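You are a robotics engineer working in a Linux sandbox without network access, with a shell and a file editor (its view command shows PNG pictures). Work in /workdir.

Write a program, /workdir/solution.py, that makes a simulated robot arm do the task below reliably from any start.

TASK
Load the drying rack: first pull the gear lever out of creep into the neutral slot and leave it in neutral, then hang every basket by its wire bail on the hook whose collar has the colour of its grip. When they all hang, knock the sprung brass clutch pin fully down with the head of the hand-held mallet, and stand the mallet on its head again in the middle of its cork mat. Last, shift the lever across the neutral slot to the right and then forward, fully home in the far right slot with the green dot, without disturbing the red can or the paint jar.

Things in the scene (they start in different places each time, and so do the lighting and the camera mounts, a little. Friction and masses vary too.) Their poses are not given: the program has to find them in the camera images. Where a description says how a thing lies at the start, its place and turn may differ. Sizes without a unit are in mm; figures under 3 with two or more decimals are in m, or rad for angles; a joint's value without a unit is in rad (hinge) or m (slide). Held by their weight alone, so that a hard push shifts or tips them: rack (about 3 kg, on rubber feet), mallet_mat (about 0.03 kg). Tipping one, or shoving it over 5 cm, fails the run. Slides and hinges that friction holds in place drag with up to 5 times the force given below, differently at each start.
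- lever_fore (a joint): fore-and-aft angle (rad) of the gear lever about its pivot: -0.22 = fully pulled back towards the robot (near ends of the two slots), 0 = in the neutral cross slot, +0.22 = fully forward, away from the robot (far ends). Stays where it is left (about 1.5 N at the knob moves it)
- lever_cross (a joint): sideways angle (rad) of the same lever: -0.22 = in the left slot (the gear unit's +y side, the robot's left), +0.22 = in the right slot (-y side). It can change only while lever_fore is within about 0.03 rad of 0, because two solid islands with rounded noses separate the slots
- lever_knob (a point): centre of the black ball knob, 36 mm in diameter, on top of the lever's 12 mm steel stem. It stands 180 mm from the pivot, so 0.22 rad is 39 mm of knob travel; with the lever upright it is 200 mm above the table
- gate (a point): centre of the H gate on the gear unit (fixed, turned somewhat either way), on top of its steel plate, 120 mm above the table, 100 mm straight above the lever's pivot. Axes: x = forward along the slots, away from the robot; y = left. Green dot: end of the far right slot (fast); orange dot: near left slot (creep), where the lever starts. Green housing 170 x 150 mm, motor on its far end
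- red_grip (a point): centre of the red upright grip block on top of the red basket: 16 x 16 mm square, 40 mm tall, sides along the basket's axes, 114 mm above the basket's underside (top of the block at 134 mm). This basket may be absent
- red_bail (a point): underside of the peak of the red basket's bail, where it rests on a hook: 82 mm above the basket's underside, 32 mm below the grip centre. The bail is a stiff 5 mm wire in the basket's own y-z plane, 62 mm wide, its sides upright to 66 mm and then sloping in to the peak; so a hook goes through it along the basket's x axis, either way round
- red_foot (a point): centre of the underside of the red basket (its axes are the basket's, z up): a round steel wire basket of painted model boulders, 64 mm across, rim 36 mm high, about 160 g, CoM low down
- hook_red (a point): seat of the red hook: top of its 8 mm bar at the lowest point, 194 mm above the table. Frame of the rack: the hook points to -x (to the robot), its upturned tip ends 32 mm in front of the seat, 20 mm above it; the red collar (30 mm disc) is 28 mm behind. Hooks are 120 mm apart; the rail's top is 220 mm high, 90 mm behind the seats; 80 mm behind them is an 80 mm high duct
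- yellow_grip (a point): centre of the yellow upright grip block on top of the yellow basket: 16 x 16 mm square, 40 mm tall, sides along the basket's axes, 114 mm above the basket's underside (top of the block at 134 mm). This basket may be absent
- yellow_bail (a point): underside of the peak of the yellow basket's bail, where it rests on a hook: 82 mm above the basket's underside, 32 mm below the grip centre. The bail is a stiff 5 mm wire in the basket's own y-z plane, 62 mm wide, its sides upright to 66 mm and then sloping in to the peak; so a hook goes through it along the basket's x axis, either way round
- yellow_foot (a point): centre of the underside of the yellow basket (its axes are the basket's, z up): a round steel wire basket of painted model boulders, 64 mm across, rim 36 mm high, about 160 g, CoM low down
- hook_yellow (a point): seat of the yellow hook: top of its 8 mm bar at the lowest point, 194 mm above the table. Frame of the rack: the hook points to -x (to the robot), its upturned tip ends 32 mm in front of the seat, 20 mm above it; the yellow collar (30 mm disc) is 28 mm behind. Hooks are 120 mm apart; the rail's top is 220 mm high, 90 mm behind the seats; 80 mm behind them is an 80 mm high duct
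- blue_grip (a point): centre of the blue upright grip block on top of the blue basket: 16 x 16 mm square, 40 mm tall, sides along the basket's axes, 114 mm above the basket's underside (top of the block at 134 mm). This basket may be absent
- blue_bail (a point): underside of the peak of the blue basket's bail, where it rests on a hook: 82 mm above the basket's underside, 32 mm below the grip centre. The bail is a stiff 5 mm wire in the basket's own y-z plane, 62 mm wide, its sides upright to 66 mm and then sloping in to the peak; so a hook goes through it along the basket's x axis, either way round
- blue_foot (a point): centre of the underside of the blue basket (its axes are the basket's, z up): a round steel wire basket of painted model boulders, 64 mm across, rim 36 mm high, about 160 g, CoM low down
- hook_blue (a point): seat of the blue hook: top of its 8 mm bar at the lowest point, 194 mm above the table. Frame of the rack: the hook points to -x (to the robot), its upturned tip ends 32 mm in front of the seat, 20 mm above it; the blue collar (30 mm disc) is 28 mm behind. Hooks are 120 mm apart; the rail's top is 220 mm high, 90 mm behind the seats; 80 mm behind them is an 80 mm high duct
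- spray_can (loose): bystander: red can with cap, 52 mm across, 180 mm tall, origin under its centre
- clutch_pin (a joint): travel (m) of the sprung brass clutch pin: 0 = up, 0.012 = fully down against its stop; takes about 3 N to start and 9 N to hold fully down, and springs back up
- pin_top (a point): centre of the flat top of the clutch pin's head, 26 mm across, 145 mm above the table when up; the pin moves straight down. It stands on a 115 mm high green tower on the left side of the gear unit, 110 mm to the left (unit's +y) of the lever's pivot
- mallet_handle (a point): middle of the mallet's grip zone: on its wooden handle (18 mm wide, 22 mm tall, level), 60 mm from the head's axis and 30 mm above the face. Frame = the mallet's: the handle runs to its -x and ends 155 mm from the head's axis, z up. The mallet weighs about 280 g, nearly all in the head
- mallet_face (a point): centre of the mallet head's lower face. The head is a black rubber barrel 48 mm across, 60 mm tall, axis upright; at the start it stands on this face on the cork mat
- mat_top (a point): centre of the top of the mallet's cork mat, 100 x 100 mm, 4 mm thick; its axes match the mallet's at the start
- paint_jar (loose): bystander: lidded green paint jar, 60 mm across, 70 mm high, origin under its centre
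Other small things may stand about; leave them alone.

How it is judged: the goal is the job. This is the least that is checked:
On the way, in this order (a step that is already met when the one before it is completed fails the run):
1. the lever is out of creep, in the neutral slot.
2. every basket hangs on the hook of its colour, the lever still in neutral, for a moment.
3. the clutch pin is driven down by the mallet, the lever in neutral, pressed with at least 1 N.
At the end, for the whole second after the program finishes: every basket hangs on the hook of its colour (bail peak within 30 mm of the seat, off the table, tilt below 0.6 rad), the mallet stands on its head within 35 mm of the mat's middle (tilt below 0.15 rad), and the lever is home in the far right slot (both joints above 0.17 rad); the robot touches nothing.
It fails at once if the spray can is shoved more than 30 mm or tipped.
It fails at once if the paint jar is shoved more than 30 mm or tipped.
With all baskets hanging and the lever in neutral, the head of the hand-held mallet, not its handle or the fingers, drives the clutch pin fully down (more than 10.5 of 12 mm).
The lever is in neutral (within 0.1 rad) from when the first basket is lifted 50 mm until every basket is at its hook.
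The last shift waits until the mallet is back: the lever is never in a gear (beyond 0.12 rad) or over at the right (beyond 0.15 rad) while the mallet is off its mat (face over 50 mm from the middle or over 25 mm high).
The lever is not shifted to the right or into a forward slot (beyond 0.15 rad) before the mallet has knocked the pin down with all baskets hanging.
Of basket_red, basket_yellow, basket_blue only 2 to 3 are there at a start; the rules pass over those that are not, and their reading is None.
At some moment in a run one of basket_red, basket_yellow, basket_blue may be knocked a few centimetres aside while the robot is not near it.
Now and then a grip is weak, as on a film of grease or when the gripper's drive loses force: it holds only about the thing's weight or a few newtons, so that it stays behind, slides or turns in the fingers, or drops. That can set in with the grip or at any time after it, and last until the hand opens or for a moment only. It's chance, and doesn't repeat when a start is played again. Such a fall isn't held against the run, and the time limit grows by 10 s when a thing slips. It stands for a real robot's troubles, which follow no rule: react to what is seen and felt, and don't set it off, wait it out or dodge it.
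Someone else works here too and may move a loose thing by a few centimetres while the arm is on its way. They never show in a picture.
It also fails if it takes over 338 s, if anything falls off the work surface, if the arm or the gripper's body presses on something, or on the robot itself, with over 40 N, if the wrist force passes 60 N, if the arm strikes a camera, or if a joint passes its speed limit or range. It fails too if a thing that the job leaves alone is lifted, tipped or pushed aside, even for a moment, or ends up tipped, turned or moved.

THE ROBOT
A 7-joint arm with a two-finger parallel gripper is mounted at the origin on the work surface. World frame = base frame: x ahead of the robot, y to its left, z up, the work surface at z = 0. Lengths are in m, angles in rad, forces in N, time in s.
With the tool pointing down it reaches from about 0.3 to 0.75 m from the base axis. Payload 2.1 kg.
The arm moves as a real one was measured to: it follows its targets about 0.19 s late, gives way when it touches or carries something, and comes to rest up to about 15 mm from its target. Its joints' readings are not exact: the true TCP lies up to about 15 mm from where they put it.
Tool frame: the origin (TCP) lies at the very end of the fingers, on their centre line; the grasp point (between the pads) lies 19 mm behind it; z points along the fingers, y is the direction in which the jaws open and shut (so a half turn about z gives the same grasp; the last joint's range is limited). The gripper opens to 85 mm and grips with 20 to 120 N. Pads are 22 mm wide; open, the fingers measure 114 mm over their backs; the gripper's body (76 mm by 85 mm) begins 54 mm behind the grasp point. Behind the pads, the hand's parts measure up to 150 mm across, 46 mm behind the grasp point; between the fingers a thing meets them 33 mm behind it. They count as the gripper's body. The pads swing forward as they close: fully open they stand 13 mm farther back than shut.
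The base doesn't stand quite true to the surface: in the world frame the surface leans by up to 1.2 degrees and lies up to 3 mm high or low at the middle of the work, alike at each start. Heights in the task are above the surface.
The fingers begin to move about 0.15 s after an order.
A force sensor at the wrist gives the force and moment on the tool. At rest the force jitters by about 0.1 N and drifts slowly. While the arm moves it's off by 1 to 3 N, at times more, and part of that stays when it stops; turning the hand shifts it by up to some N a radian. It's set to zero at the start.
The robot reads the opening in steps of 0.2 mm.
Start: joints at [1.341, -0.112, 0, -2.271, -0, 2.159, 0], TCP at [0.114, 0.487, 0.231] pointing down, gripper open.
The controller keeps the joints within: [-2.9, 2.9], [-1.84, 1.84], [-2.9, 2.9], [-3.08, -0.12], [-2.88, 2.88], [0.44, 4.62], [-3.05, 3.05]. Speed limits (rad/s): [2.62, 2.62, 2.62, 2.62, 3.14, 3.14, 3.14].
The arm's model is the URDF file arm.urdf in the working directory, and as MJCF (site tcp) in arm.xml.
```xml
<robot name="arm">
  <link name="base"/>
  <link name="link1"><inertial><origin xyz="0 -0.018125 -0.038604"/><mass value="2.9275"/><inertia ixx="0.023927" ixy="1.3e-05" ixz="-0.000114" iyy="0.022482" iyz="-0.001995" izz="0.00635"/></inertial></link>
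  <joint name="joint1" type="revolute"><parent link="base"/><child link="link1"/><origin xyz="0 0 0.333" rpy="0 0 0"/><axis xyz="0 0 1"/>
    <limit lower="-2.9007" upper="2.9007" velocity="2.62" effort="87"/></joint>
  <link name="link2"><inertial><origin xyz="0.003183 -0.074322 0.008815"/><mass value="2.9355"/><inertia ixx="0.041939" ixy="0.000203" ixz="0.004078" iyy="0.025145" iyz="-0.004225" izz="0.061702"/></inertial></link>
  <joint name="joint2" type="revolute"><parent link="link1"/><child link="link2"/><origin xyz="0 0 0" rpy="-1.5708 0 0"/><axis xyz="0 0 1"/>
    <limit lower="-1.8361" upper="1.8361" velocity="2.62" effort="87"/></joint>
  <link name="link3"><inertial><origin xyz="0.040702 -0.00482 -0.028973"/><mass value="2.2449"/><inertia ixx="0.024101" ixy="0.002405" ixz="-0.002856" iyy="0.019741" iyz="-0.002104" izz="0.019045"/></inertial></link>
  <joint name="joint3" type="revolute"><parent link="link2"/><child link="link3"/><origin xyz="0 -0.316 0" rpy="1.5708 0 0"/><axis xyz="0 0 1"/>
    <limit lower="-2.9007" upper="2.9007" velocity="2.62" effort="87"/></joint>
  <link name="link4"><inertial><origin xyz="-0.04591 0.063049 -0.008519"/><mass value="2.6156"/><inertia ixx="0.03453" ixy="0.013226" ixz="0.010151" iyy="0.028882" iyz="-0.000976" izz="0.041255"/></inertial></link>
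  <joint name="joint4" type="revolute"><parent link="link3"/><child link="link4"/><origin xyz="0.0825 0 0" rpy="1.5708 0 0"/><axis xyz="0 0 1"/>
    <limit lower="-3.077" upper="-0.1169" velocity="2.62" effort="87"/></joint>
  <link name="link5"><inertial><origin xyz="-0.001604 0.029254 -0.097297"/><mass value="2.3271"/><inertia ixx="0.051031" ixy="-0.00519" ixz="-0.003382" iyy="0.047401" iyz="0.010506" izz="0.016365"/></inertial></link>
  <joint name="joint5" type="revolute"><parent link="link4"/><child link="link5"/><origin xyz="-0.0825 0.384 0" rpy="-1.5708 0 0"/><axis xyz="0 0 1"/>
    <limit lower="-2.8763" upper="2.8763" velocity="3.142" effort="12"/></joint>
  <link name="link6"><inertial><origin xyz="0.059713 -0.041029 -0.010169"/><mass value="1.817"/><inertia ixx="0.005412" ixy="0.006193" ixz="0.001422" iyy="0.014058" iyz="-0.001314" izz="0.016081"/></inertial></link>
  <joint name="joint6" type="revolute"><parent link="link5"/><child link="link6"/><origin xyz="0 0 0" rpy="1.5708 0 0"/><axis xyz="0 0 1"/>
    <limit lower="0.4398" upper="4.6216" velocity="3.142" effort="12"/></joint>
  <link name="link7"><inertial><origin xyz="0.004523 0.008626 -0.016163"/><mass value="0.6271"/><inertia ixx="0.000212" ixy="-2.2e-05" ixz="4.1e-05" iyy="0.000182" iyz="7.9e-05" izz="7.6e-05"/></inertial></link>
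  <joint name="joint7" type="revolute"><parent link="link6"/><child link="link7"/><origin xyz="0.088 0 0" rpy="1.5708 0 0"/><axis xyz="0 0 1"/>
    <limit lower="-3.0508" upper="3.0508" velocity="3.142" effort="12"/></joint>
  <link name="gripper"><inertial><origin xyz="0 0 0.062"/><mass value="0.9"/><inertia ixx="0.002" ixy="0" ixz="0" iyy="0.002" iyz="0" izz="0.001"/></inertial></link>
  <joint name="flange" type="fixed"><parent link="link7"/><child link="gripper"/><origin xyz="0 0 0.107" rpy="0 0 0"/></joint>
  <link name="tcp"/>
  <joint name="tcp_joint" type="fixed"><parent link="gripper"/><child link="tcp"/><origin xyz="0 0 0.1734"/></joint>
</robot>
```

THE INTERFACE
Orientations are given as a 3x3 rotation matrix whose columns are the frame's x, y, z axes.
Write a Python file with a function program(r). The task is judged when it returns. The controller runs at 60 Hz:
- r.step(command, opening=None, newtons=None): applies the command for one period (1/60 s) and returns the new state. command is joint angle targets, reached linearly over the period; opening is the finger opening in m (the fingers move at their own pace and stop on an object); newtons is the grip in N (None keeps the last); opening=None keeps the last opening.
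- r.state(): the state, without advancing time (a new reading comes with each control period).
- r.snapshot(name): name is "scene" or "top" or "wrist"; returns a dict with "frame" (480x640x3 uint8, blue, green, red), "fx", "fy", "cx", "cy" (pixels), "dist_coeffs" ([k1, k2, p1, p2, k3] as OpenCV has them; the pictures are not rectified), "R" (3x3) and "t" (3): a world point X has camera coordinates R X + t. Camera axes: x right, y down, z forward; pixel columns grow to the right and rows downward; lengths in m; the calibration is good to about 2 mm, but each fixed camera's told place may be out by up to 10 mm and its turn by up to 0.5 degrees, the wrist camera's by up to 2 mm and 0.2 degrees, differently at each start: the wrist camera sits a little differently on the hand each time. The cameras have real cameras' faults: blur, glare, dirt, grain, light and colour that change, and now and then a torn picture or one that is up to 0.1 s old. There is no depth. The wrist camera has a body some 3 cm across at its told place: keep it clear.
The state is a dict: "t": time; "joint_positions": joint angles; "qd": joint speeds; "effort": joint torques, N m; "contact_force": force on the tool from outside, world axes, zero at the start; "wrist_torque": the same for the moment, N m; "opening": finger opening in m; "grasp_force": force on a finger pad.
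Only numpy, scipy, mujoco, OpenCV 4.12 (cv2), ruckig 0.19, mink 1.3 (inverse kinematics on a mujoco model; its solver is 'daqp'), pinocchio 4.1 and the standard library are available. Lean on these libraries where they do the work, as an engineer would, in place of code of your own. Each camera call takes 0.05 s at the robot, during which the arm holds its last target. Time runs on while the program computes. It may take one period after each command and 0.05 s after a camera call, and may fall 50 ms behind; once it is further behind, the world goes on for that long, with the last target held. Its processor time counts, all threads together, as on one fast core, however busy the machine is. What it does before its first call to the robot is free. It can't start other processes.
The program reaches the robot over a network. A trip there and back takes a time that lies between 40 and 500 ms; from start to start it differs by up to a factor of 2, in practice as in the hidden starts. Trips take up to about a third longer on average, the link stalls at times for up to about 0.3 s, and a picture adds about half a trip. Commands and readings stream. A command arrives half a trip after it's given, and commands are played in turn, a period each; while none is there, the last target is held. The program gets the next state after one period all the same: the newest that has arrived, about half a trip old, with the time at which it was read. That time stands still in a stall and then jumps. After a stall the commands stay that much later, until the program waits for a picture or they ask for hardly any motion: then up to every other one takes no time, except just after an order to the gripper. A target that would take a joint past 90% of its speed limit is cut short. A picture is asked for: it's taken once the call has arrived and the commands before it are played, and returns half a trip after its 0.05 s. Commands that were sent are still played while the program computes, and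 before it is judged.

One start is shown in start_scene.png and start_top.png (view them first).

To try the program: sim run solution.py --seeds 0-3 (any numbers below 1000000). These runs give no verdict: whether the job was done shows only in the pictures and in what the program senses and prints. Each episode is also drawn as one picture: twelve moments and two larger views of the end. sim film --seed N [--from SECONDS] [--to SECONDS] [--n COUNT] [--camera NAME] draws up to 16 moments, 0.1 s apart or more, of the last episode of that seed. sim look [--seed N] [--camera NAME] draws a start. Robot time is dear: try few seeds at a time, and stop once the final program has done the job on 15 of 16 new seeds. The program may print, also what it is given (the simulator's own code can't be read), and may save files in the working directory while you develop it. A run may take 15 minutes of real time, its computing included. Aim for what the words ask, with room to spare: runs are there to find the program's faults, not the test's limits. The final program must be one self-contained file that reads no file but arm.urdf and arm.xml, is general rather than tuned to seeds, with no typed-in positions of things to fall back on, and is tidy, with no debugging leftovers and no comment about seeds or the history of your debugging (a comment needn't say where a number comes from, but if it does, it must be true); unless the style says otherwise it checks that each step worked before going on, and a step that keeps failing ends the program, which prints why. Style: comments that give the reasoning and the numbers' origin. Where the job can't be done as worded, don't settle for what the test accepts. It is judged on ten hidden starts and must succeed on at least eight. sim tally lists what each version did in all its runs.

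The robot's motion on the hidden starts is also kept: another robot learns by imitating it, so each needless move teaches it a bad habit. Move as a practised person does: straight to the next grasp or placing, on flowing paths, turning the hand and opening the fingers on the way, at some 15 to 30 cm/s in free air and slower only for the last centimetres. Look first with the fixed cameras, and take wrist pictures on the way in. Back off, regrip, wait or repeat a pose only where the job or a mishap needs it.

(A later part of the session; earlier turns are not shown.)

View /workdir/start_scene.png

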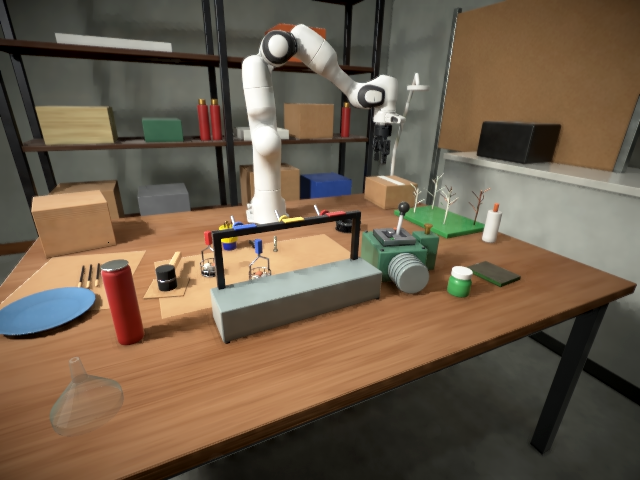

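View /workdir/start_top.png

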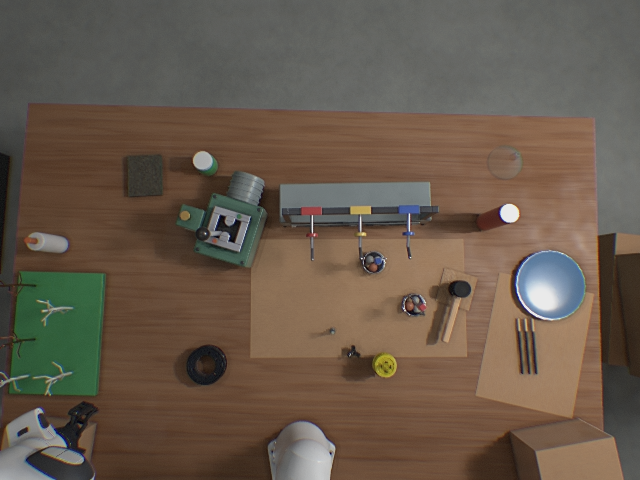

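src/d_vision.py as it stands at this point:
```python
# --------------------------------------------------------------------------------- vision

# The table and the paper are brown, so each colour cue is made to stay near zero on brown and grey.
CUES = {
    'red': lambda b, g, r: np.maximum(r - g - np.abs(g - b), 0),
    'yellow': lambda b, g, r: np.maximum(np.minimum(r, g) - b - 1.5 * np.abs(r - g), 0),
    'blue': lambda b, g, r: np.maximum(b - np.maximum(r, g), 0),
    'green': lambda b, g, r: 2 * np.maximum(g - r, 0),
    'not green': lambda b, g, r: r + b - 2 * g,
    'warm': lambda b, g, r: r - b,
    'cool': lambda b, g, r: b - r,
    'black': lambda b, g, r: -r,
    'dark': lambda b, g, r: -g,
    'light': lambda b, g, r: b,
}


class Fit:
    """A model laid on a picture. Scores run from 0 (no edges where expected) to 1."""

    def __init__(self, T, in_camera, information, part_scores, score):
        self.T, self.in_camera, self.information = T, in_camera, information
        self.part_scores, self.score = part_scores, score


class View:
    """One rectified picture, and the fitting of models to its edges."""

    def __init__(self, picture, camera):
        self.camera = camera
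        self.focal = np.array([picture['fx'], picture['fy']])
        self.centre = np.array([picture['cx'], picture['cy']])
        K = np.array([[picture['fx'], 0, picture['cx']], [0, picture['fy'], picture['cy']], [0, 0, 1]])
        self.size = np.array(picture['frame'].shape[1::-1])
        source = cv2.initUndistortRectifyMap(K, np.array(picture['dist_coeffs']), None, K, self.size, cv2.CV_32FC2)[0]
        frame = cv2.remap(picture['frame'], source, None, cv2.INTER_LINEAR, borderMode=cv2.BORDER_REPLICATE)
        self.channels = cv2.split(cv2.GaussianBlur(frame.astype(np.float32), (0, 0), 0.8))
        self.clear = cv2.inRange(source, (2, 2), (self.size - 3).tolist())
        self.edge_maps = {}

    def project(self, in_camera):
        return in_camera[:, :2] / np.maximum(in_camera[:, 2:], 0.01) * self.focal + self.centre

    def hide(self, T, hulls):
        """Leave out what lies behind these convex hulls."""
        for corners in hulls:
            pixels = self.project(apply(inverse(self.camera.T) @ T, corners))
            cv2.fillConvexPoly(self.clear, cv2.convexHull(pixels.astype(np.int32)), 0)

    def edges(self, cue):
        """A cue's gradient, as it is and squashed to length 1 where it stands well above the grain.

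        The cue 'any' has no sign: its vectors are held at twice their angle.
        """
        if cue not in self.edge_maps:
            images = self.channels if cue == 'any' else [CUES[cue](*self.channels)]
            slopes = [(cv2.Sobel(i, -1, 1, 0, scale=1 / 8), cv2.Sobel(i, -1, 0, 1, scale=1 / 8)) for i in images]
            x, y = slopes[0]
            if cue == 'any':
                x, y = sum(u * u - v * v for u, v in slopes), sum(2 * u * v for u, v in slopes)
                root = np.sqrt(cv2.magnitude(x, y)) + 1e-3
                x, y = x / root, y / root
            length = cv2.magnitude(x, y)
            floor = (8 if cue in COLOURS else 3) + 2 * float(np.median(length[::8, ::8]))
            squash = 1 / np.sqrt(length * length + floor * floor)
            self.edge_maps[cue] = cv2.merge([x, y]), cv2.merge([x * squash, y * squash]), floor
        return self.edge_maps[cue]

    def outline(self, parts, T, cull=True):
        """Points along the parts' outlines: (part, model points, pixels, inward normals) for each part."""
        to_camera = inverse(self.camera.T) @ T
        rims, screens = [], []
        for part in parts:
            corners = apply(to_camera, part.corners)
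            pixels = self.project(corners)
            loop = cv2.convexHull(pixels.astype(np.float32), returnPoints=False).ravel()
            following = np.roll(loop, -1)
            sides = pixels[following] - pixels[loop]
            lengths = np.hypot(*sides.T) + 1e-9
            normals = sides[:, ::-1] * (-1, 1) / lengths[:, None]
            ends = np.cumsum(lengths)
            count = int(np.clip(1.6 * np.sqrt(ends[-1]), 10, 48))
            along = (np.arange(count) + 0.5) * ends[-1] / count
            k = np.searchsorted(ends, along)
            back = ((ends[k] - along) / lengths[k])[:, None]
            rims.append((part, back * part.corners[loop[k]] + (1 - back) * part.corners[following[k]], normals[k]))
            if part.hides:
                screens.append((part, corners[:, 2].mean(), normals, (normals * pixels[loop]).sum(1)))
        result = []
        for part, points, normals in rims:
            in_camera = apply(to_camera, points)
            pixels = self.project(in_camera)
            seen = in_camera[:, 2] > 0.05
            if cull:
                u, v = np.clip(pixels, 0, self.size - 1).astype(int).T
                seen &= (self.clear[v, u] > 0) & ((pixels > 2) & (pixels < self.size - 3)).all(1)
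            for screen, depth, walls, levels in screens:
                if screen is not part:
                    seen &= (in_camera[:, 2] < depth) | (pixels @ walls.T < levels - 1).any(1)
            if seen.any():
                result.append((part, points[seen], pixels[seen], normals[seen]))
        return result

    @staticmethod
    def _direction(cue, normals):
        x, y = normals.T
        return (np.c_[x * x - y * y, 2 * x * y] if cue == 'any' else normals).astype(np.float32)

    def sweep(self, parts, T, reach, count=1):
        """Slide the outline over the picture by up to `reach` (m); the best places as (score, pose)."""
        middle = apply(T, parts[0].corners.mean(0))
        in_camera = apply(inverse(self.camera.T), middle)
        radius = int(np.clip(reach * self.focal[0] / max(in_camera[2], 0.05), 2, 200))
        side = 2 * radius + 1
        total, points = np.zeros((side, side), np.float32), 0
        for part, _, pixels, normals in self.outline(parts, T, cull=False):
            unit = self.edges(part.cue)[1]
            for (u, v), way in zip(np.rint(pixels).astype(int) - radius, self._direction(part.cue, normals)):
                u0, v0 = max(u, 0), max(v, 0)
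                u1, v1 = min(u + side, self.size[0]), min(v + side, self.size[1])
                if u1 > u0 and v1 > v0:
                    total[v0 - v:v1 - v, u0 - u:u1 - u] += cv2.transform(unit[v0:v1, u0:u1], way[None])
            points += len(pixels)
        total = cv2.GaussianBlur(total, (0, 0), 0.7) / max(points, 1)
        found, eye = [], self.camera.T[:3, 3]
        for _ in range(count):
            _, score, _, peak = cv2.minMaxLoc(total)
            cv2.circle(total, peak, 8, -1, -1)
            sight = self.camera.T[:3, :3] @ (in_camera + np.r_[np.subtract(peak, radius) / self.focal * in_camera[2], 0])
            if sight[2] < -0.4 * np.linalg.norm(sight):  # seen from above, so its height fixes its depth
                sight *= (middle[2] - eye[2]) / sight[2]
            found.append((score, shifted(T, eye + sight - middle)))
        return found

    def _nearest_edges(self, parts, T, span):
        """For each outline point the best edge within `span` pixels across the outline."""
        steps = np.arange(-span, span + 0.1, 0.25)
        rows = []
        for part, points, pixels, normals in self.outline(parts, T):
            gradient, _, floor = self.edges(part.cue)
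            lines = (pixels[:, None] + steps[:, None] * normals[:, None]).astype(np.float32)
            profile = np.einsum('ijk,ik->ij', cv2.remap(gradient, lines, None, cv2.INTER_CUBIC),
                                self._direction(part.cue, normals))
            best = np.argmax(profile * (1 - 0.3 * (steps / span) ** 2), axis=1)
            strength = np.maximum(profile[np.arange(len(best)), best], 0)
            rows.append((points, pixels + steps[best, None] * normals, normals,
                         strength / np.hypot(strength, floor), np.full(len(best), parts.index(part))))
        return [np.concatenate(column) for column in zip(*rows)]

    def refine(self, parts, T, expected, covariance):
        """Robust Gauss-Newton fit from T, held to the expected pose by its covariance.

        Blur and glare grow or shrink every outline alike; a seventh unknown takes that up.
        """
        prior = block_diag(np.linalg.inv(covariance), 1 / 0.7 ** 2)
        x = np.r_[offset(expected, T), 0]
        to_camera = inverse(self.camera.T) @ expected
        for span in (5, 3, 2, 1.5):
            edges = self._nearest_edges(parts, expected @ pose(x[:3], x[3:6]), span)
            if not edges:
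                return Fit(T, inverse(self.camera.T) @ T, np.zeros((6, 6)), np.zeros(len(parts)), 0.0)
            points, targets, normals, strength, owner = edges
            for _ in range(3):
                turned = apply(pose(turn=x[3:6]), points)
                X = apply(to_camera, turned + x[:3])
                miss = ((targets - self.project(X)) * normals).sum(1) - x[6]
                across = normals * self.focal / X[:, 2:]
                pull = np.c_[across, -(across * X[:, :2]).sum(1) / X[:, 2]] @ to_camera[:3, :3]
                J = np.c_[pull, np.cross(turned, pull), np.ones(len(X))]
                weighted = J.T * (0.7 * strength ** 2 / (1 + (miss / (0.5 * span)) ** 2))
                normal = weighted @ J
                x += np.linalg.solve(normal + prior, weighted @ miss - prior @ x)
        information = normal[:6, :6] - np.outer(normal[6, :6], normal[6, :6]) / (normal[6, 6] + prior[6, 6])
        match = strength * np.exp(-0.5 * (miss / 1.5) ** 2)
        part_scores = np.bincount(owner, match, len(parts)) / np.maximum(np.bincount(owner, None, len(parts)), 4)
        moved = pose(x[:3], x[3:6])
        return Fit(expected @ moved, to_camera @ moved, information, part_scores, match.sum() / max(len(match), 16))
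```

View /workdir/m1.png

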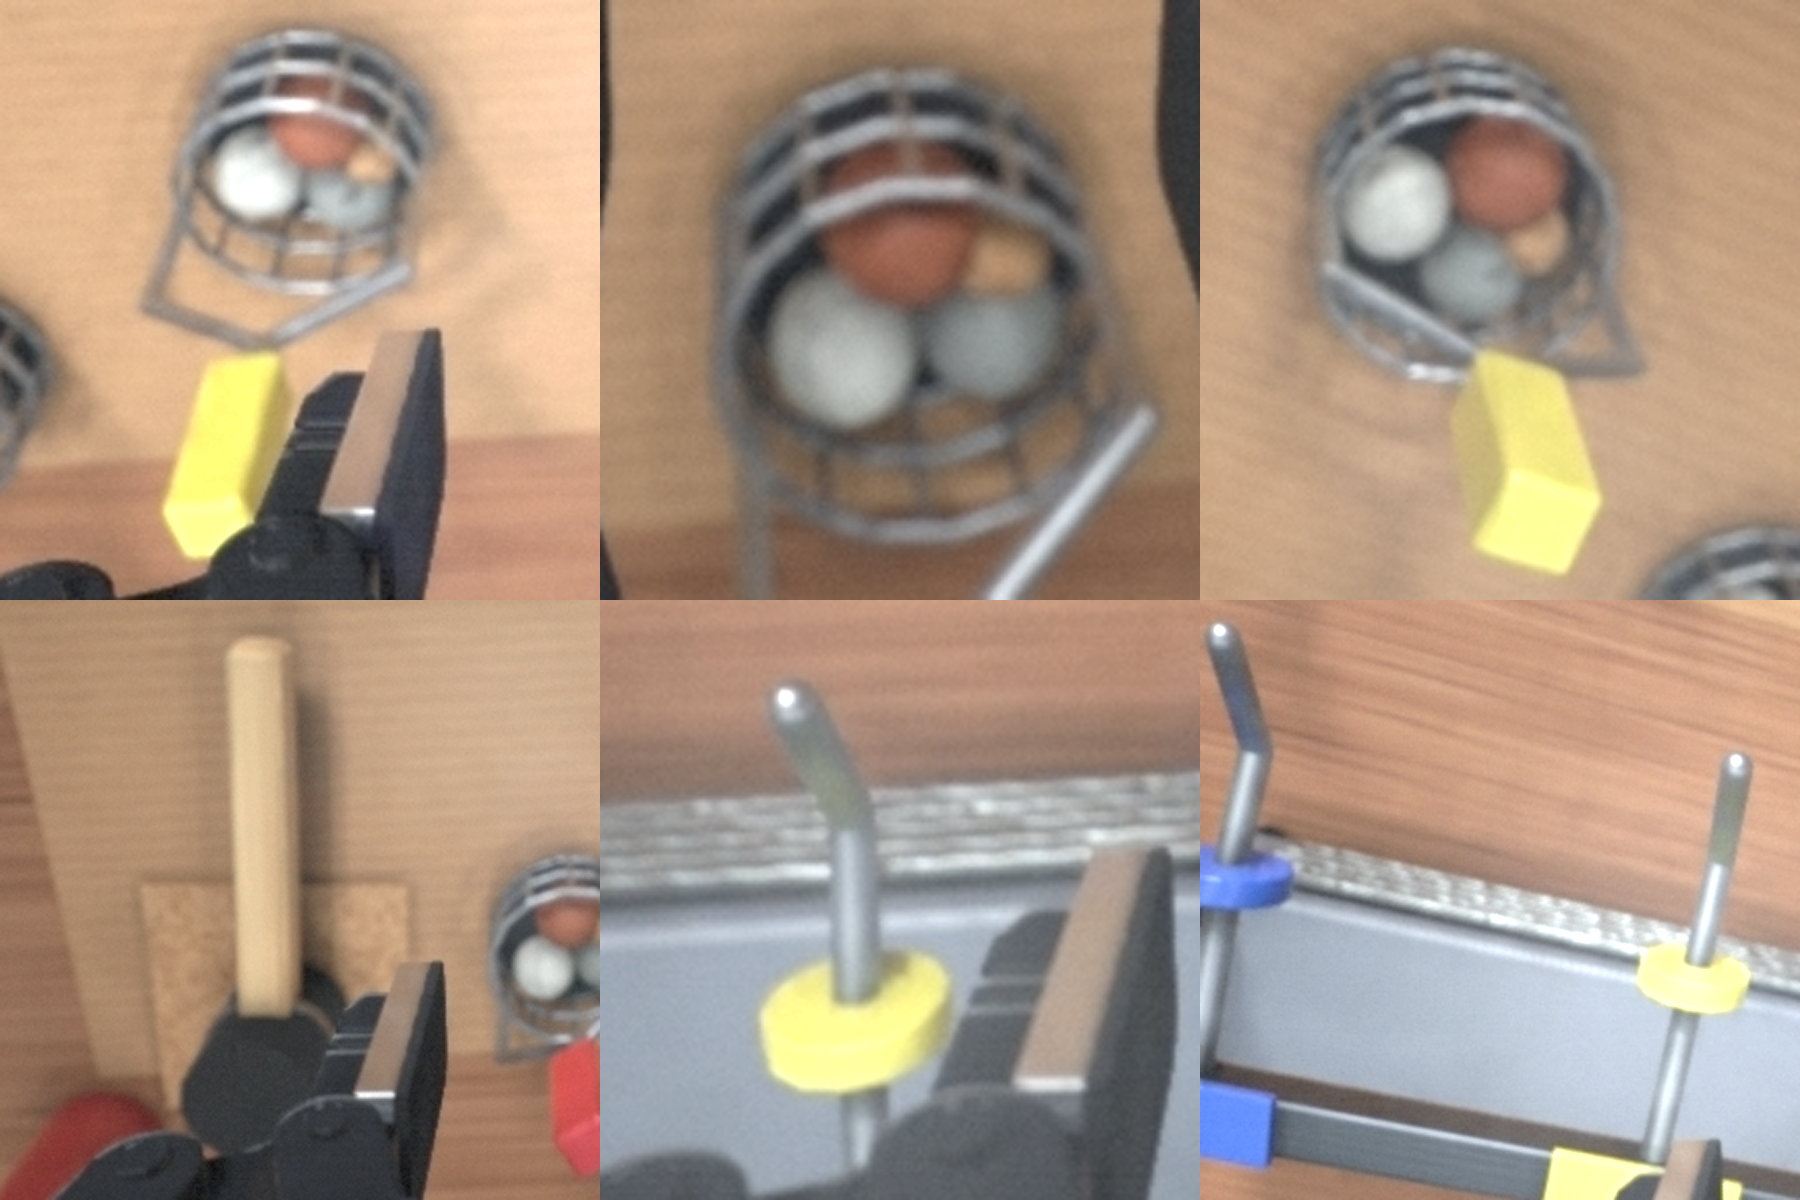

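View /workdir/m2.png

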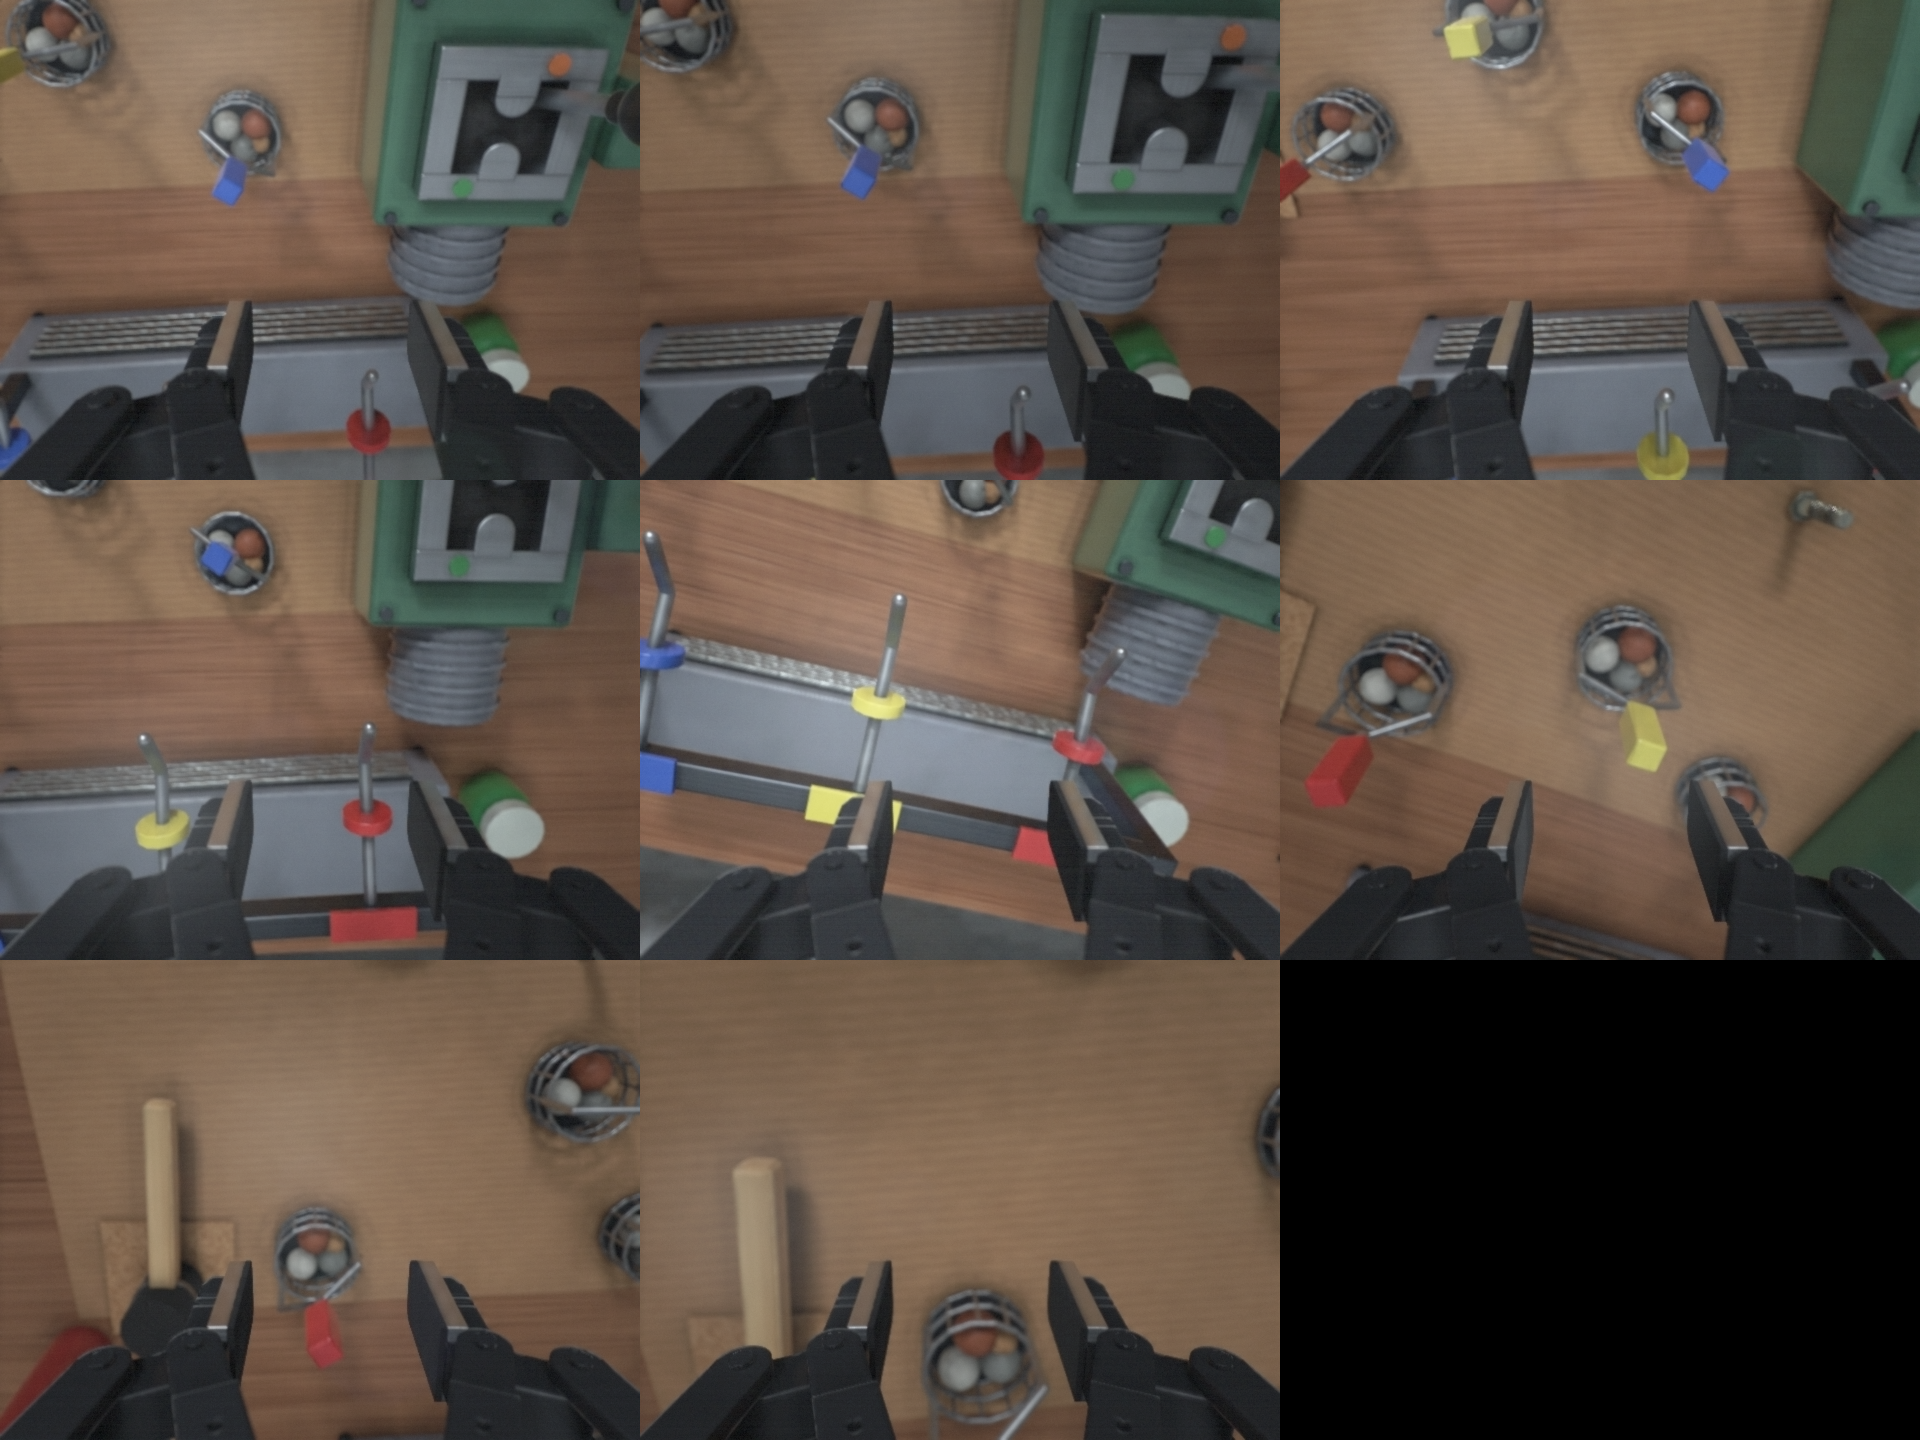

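```bash
cd /workdir; sed -i 's/(2, 2), (self.size - 3).tolist())/(2, 2), tuple(self.size - 3.0))/' src/d_vision.py; python dev/t1.py
```

```text
gear 0.55 0.85 [  1.691   2.42   -5.563  -5.7    -0.613 -35.925] [0.8 0.8 1.  1.  1.  0.9 0.9 0.8 0.8 0.8] 0.024
rack 0.44 0.71 [-1.503 -1.203 -3.     1.771 15.219 25.367] [0.8 0.8 0.8 0.9 0.9 0.9 0.8 0.8 0.7 0.5 0.6 0.4 0.7 0.4] 0.038
blue 0.42 0.77 [  1.104   3.805   0.011   1.603   0.281 -61.113] [0.9 1.  0.6 0.6 0.8 0.5] 0.007
yellow 0.30 0.68 [  3.65   -1.312  -0.167   0.472  -2.23  -21.667] [0.9 0.9 0.4 0.5 0.4 0.9] 0.007
red 0.51 0.82 [   2.519   -3.365   -0.13     0.876   -1.422 -156.238] [0.9 0.9 0.7 0.6 0.5 0.9] 0.007
mallet 0.95 0.97 [ 2.71  -4.062 -0.199  0.393 -0.137 -7.646] [1. 1.] 0.006
mat 0.39 0.60 [-3.559 -6.258 -0.12   0.247  0.044 30.468] [0.6] 0.003
lever 0.73 0.59 [ 0.222 -0.022 -0.149  3.135 15.734 -0.116] [0.9] 0.003
gear 0.52 0.73 [ 22.432 -18.697   4.465  -7.679 -37.786  12.877] [0.7 0.6 0.9 1.  0.8 0.8 0.8 0.7 0.  0.5] 0.023
lever 0.87 0.93 [ 0.051 -0.218 -0.088  6.822  1.612 -0.161] [0.9] 0.009
gear 0.59 0.73 [-1.253 -0.329 -0.584  4.169 -1.474  0.722] [0.7 0.5 0.9 0.  0.9 0.8 0.8 0.7 0.  0.5] 0.019
lever 0.73 0.84 [ 0.074 -0.383 -0.009  4.196  0.825 -0.036] [0.8] 0.009
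gear 0.49 0.71 [ 0.172  0.357 -0.528  2.565 -0.054  0.705] [0.7 0.4 0.9 0.  0.8 0.8 0.7 0.6 0.  0.5] 0.022
lever 0.87 0.76 [ 0.19   0.097  0.077 -1.235  2.392  0.079] [0.9] 0.009
gear 0.61 0.71 [ 0.046  0.019 -0.053  5.346 -1.453  4.04 ] [0.7 0.6 0.9 1.  0.9 0.7 0.8 0.6 0.6 0.5] 0.024
lever 0.84 0.90 [-0.071  0.167 -0.043 -1.711 -0.55  -0.06 ] [0.9] 0.009
gear 0.63 0.76 [ 0.841  1.653 -0.345 -1.554 -2.976  4.855] [0.7 0.8 1.  1.  0.7 0.8 0.8 0.7 0.6 0.2] 0.024
lever 0.76 0.90 [ 0.08   0.59   0.185 -4.466  0.612 -0.097] [0.9] 0.010
gear 0.57 0.70 [ -0.379  -1.855  -0.827 -11.514  -2.703   0.184] [0.7 0.7 0.9 0.9 0.1 0.8 0.7 0.6 0.5 0.3] 0.025
lever 0.54 0.77 [-0.104  0.52   0.4   -3.265 -0.768  0.062] [0.8] 0.010
blue 0.42 0.59 [  2.448  -0.07    0.611   1.164  -1.295 112.348] [0.6 0.7 0.5 0.2 0.8 0.6] 0.015
rack 0.10 0.48 [0.447 0.839 0.74  0.183 5.721 1.305] [0.4 0.  0.  0.  0.  0.  0.6 0.  0.  0.7 0.  0.  0.  0.4] 0.024
blue 0.57 0.68 [ 1.675 -0.58   1.098 -0.87   0.538 13.529] [0.8 0.8 0.6 0.4 0.7 0.6] 0.026
yellow 0.56 0.71 [ 1.022 -0.945 -0.367 -1.427  1.759 31.507] [0.8 0.7 0.7 0.5 0.8 0.7] 0.018
blue 0.45 0.61 [0.548 0.026 0.458 0.082 2.275 7.221] [0.3 0.8 0.5 0.  0.8 0.6] 0.011
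gear 0.52 0.74 [-0.614 -0.468 -0.823 -7.294 -1.113  2.911] [0.7 0.7 1.  0.9 0.  0.8 0.5 0.6 0.6 0.4] 0.022
rack 0.11 0.54 [1.14  0.782 0.786 1.72  7.038 0.982] [0.5 0.  0.  0.  0.  0.  0.6 0.  0.1 0.6 0.  0.  0.  0.6] 0.032
blue 0.52 0.69 [-0.652 -0.332 -0.081  0.223 -3.659  6.994] [0.7 0.8 0.6 0.4 1.  0.5] 0.009
rack 0.10 0.50 [-0.429 -0.475 -0.191  0.899  6.127  1.988] [0.  0.2 0.  0.  0.  0.  0.  0.6 0.  0.  0.6 0.  0.  0.6] 0.030
rack 0.23 0.60 [-0.034 -0.651 -0.611 -0.192 10.039  0.468] [0.6 0.4 0.  0.8 0.  0.  0.5 0.7 0.  0.6 0.6 0.  0.8 0.5] 0.030
rack 0.34 0.57 [-1.148 -1.336  1.036 -4.461  6.488 -3.432] [0.6 0.7 0.4 0.5 0.8 0.5 0.5 0.7 0.7 0.6 0.7 0.4 0.6 0.5] 0.033
red 0.49 0.72 [ 3.142  0.875 -0.132 -1.105 -1.853 84.242] [0.7 0.8 0.5 0.6 0.7 0.9] 0.017
mallet 0.64 0.86 [ -0.384  -1.058   0.301  -0.125  -0.629 -11.973] [0.8 0.9] 0.011
mat 0.42 0.63 [-0.954 -1.188  0.06  -0.506 -0.218  3.288] [0.6] 0.003
red 0.55 0.71 [ 0.544  0.284  0.219 -3.053  1.012  5.7  ] [0.7 0.8 0.5 0.6 0.7 0.9] 0.013
[ 2.231  7.48   0.926 -6.888 19.892 -2.175 13.563  0.   ] ['[500.   -0.    3.2] r[ 0.004  0.001 -0.   ]', '[-500.    0.    0.] r[0. 0. 0.]', '[ 413.9  -41.  1329.5] r[-2.128  2.165 -0.166]', '[ -83.2    6.6 -143.6] r[-0.254  0.255 -1.554]', '[498.7 178.   -0.4] r[ 0.002 -0.003 -0.039]', '[649.1 -34.7   0.3] r[-0.     0.007  0.026]', '[531.4  -3.1   0.1] r[ 0.002 -0.001 -0.631]', '[ 457.  -134.7   -0.2] r[-0.    -0.     0.109]', '[ 538.3 -260.5    0. ] r[-0.001 -0.001  0.531]', '[ 572.3 -374.3    4. ] r[ 0.    -0.    -0.083]', '[ 565.6 -376.1    4. ] r[-0.    -0.    -0.032]', '[ 0.  0. 20.] r[-0.216 -0.197 -0.002]']
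```

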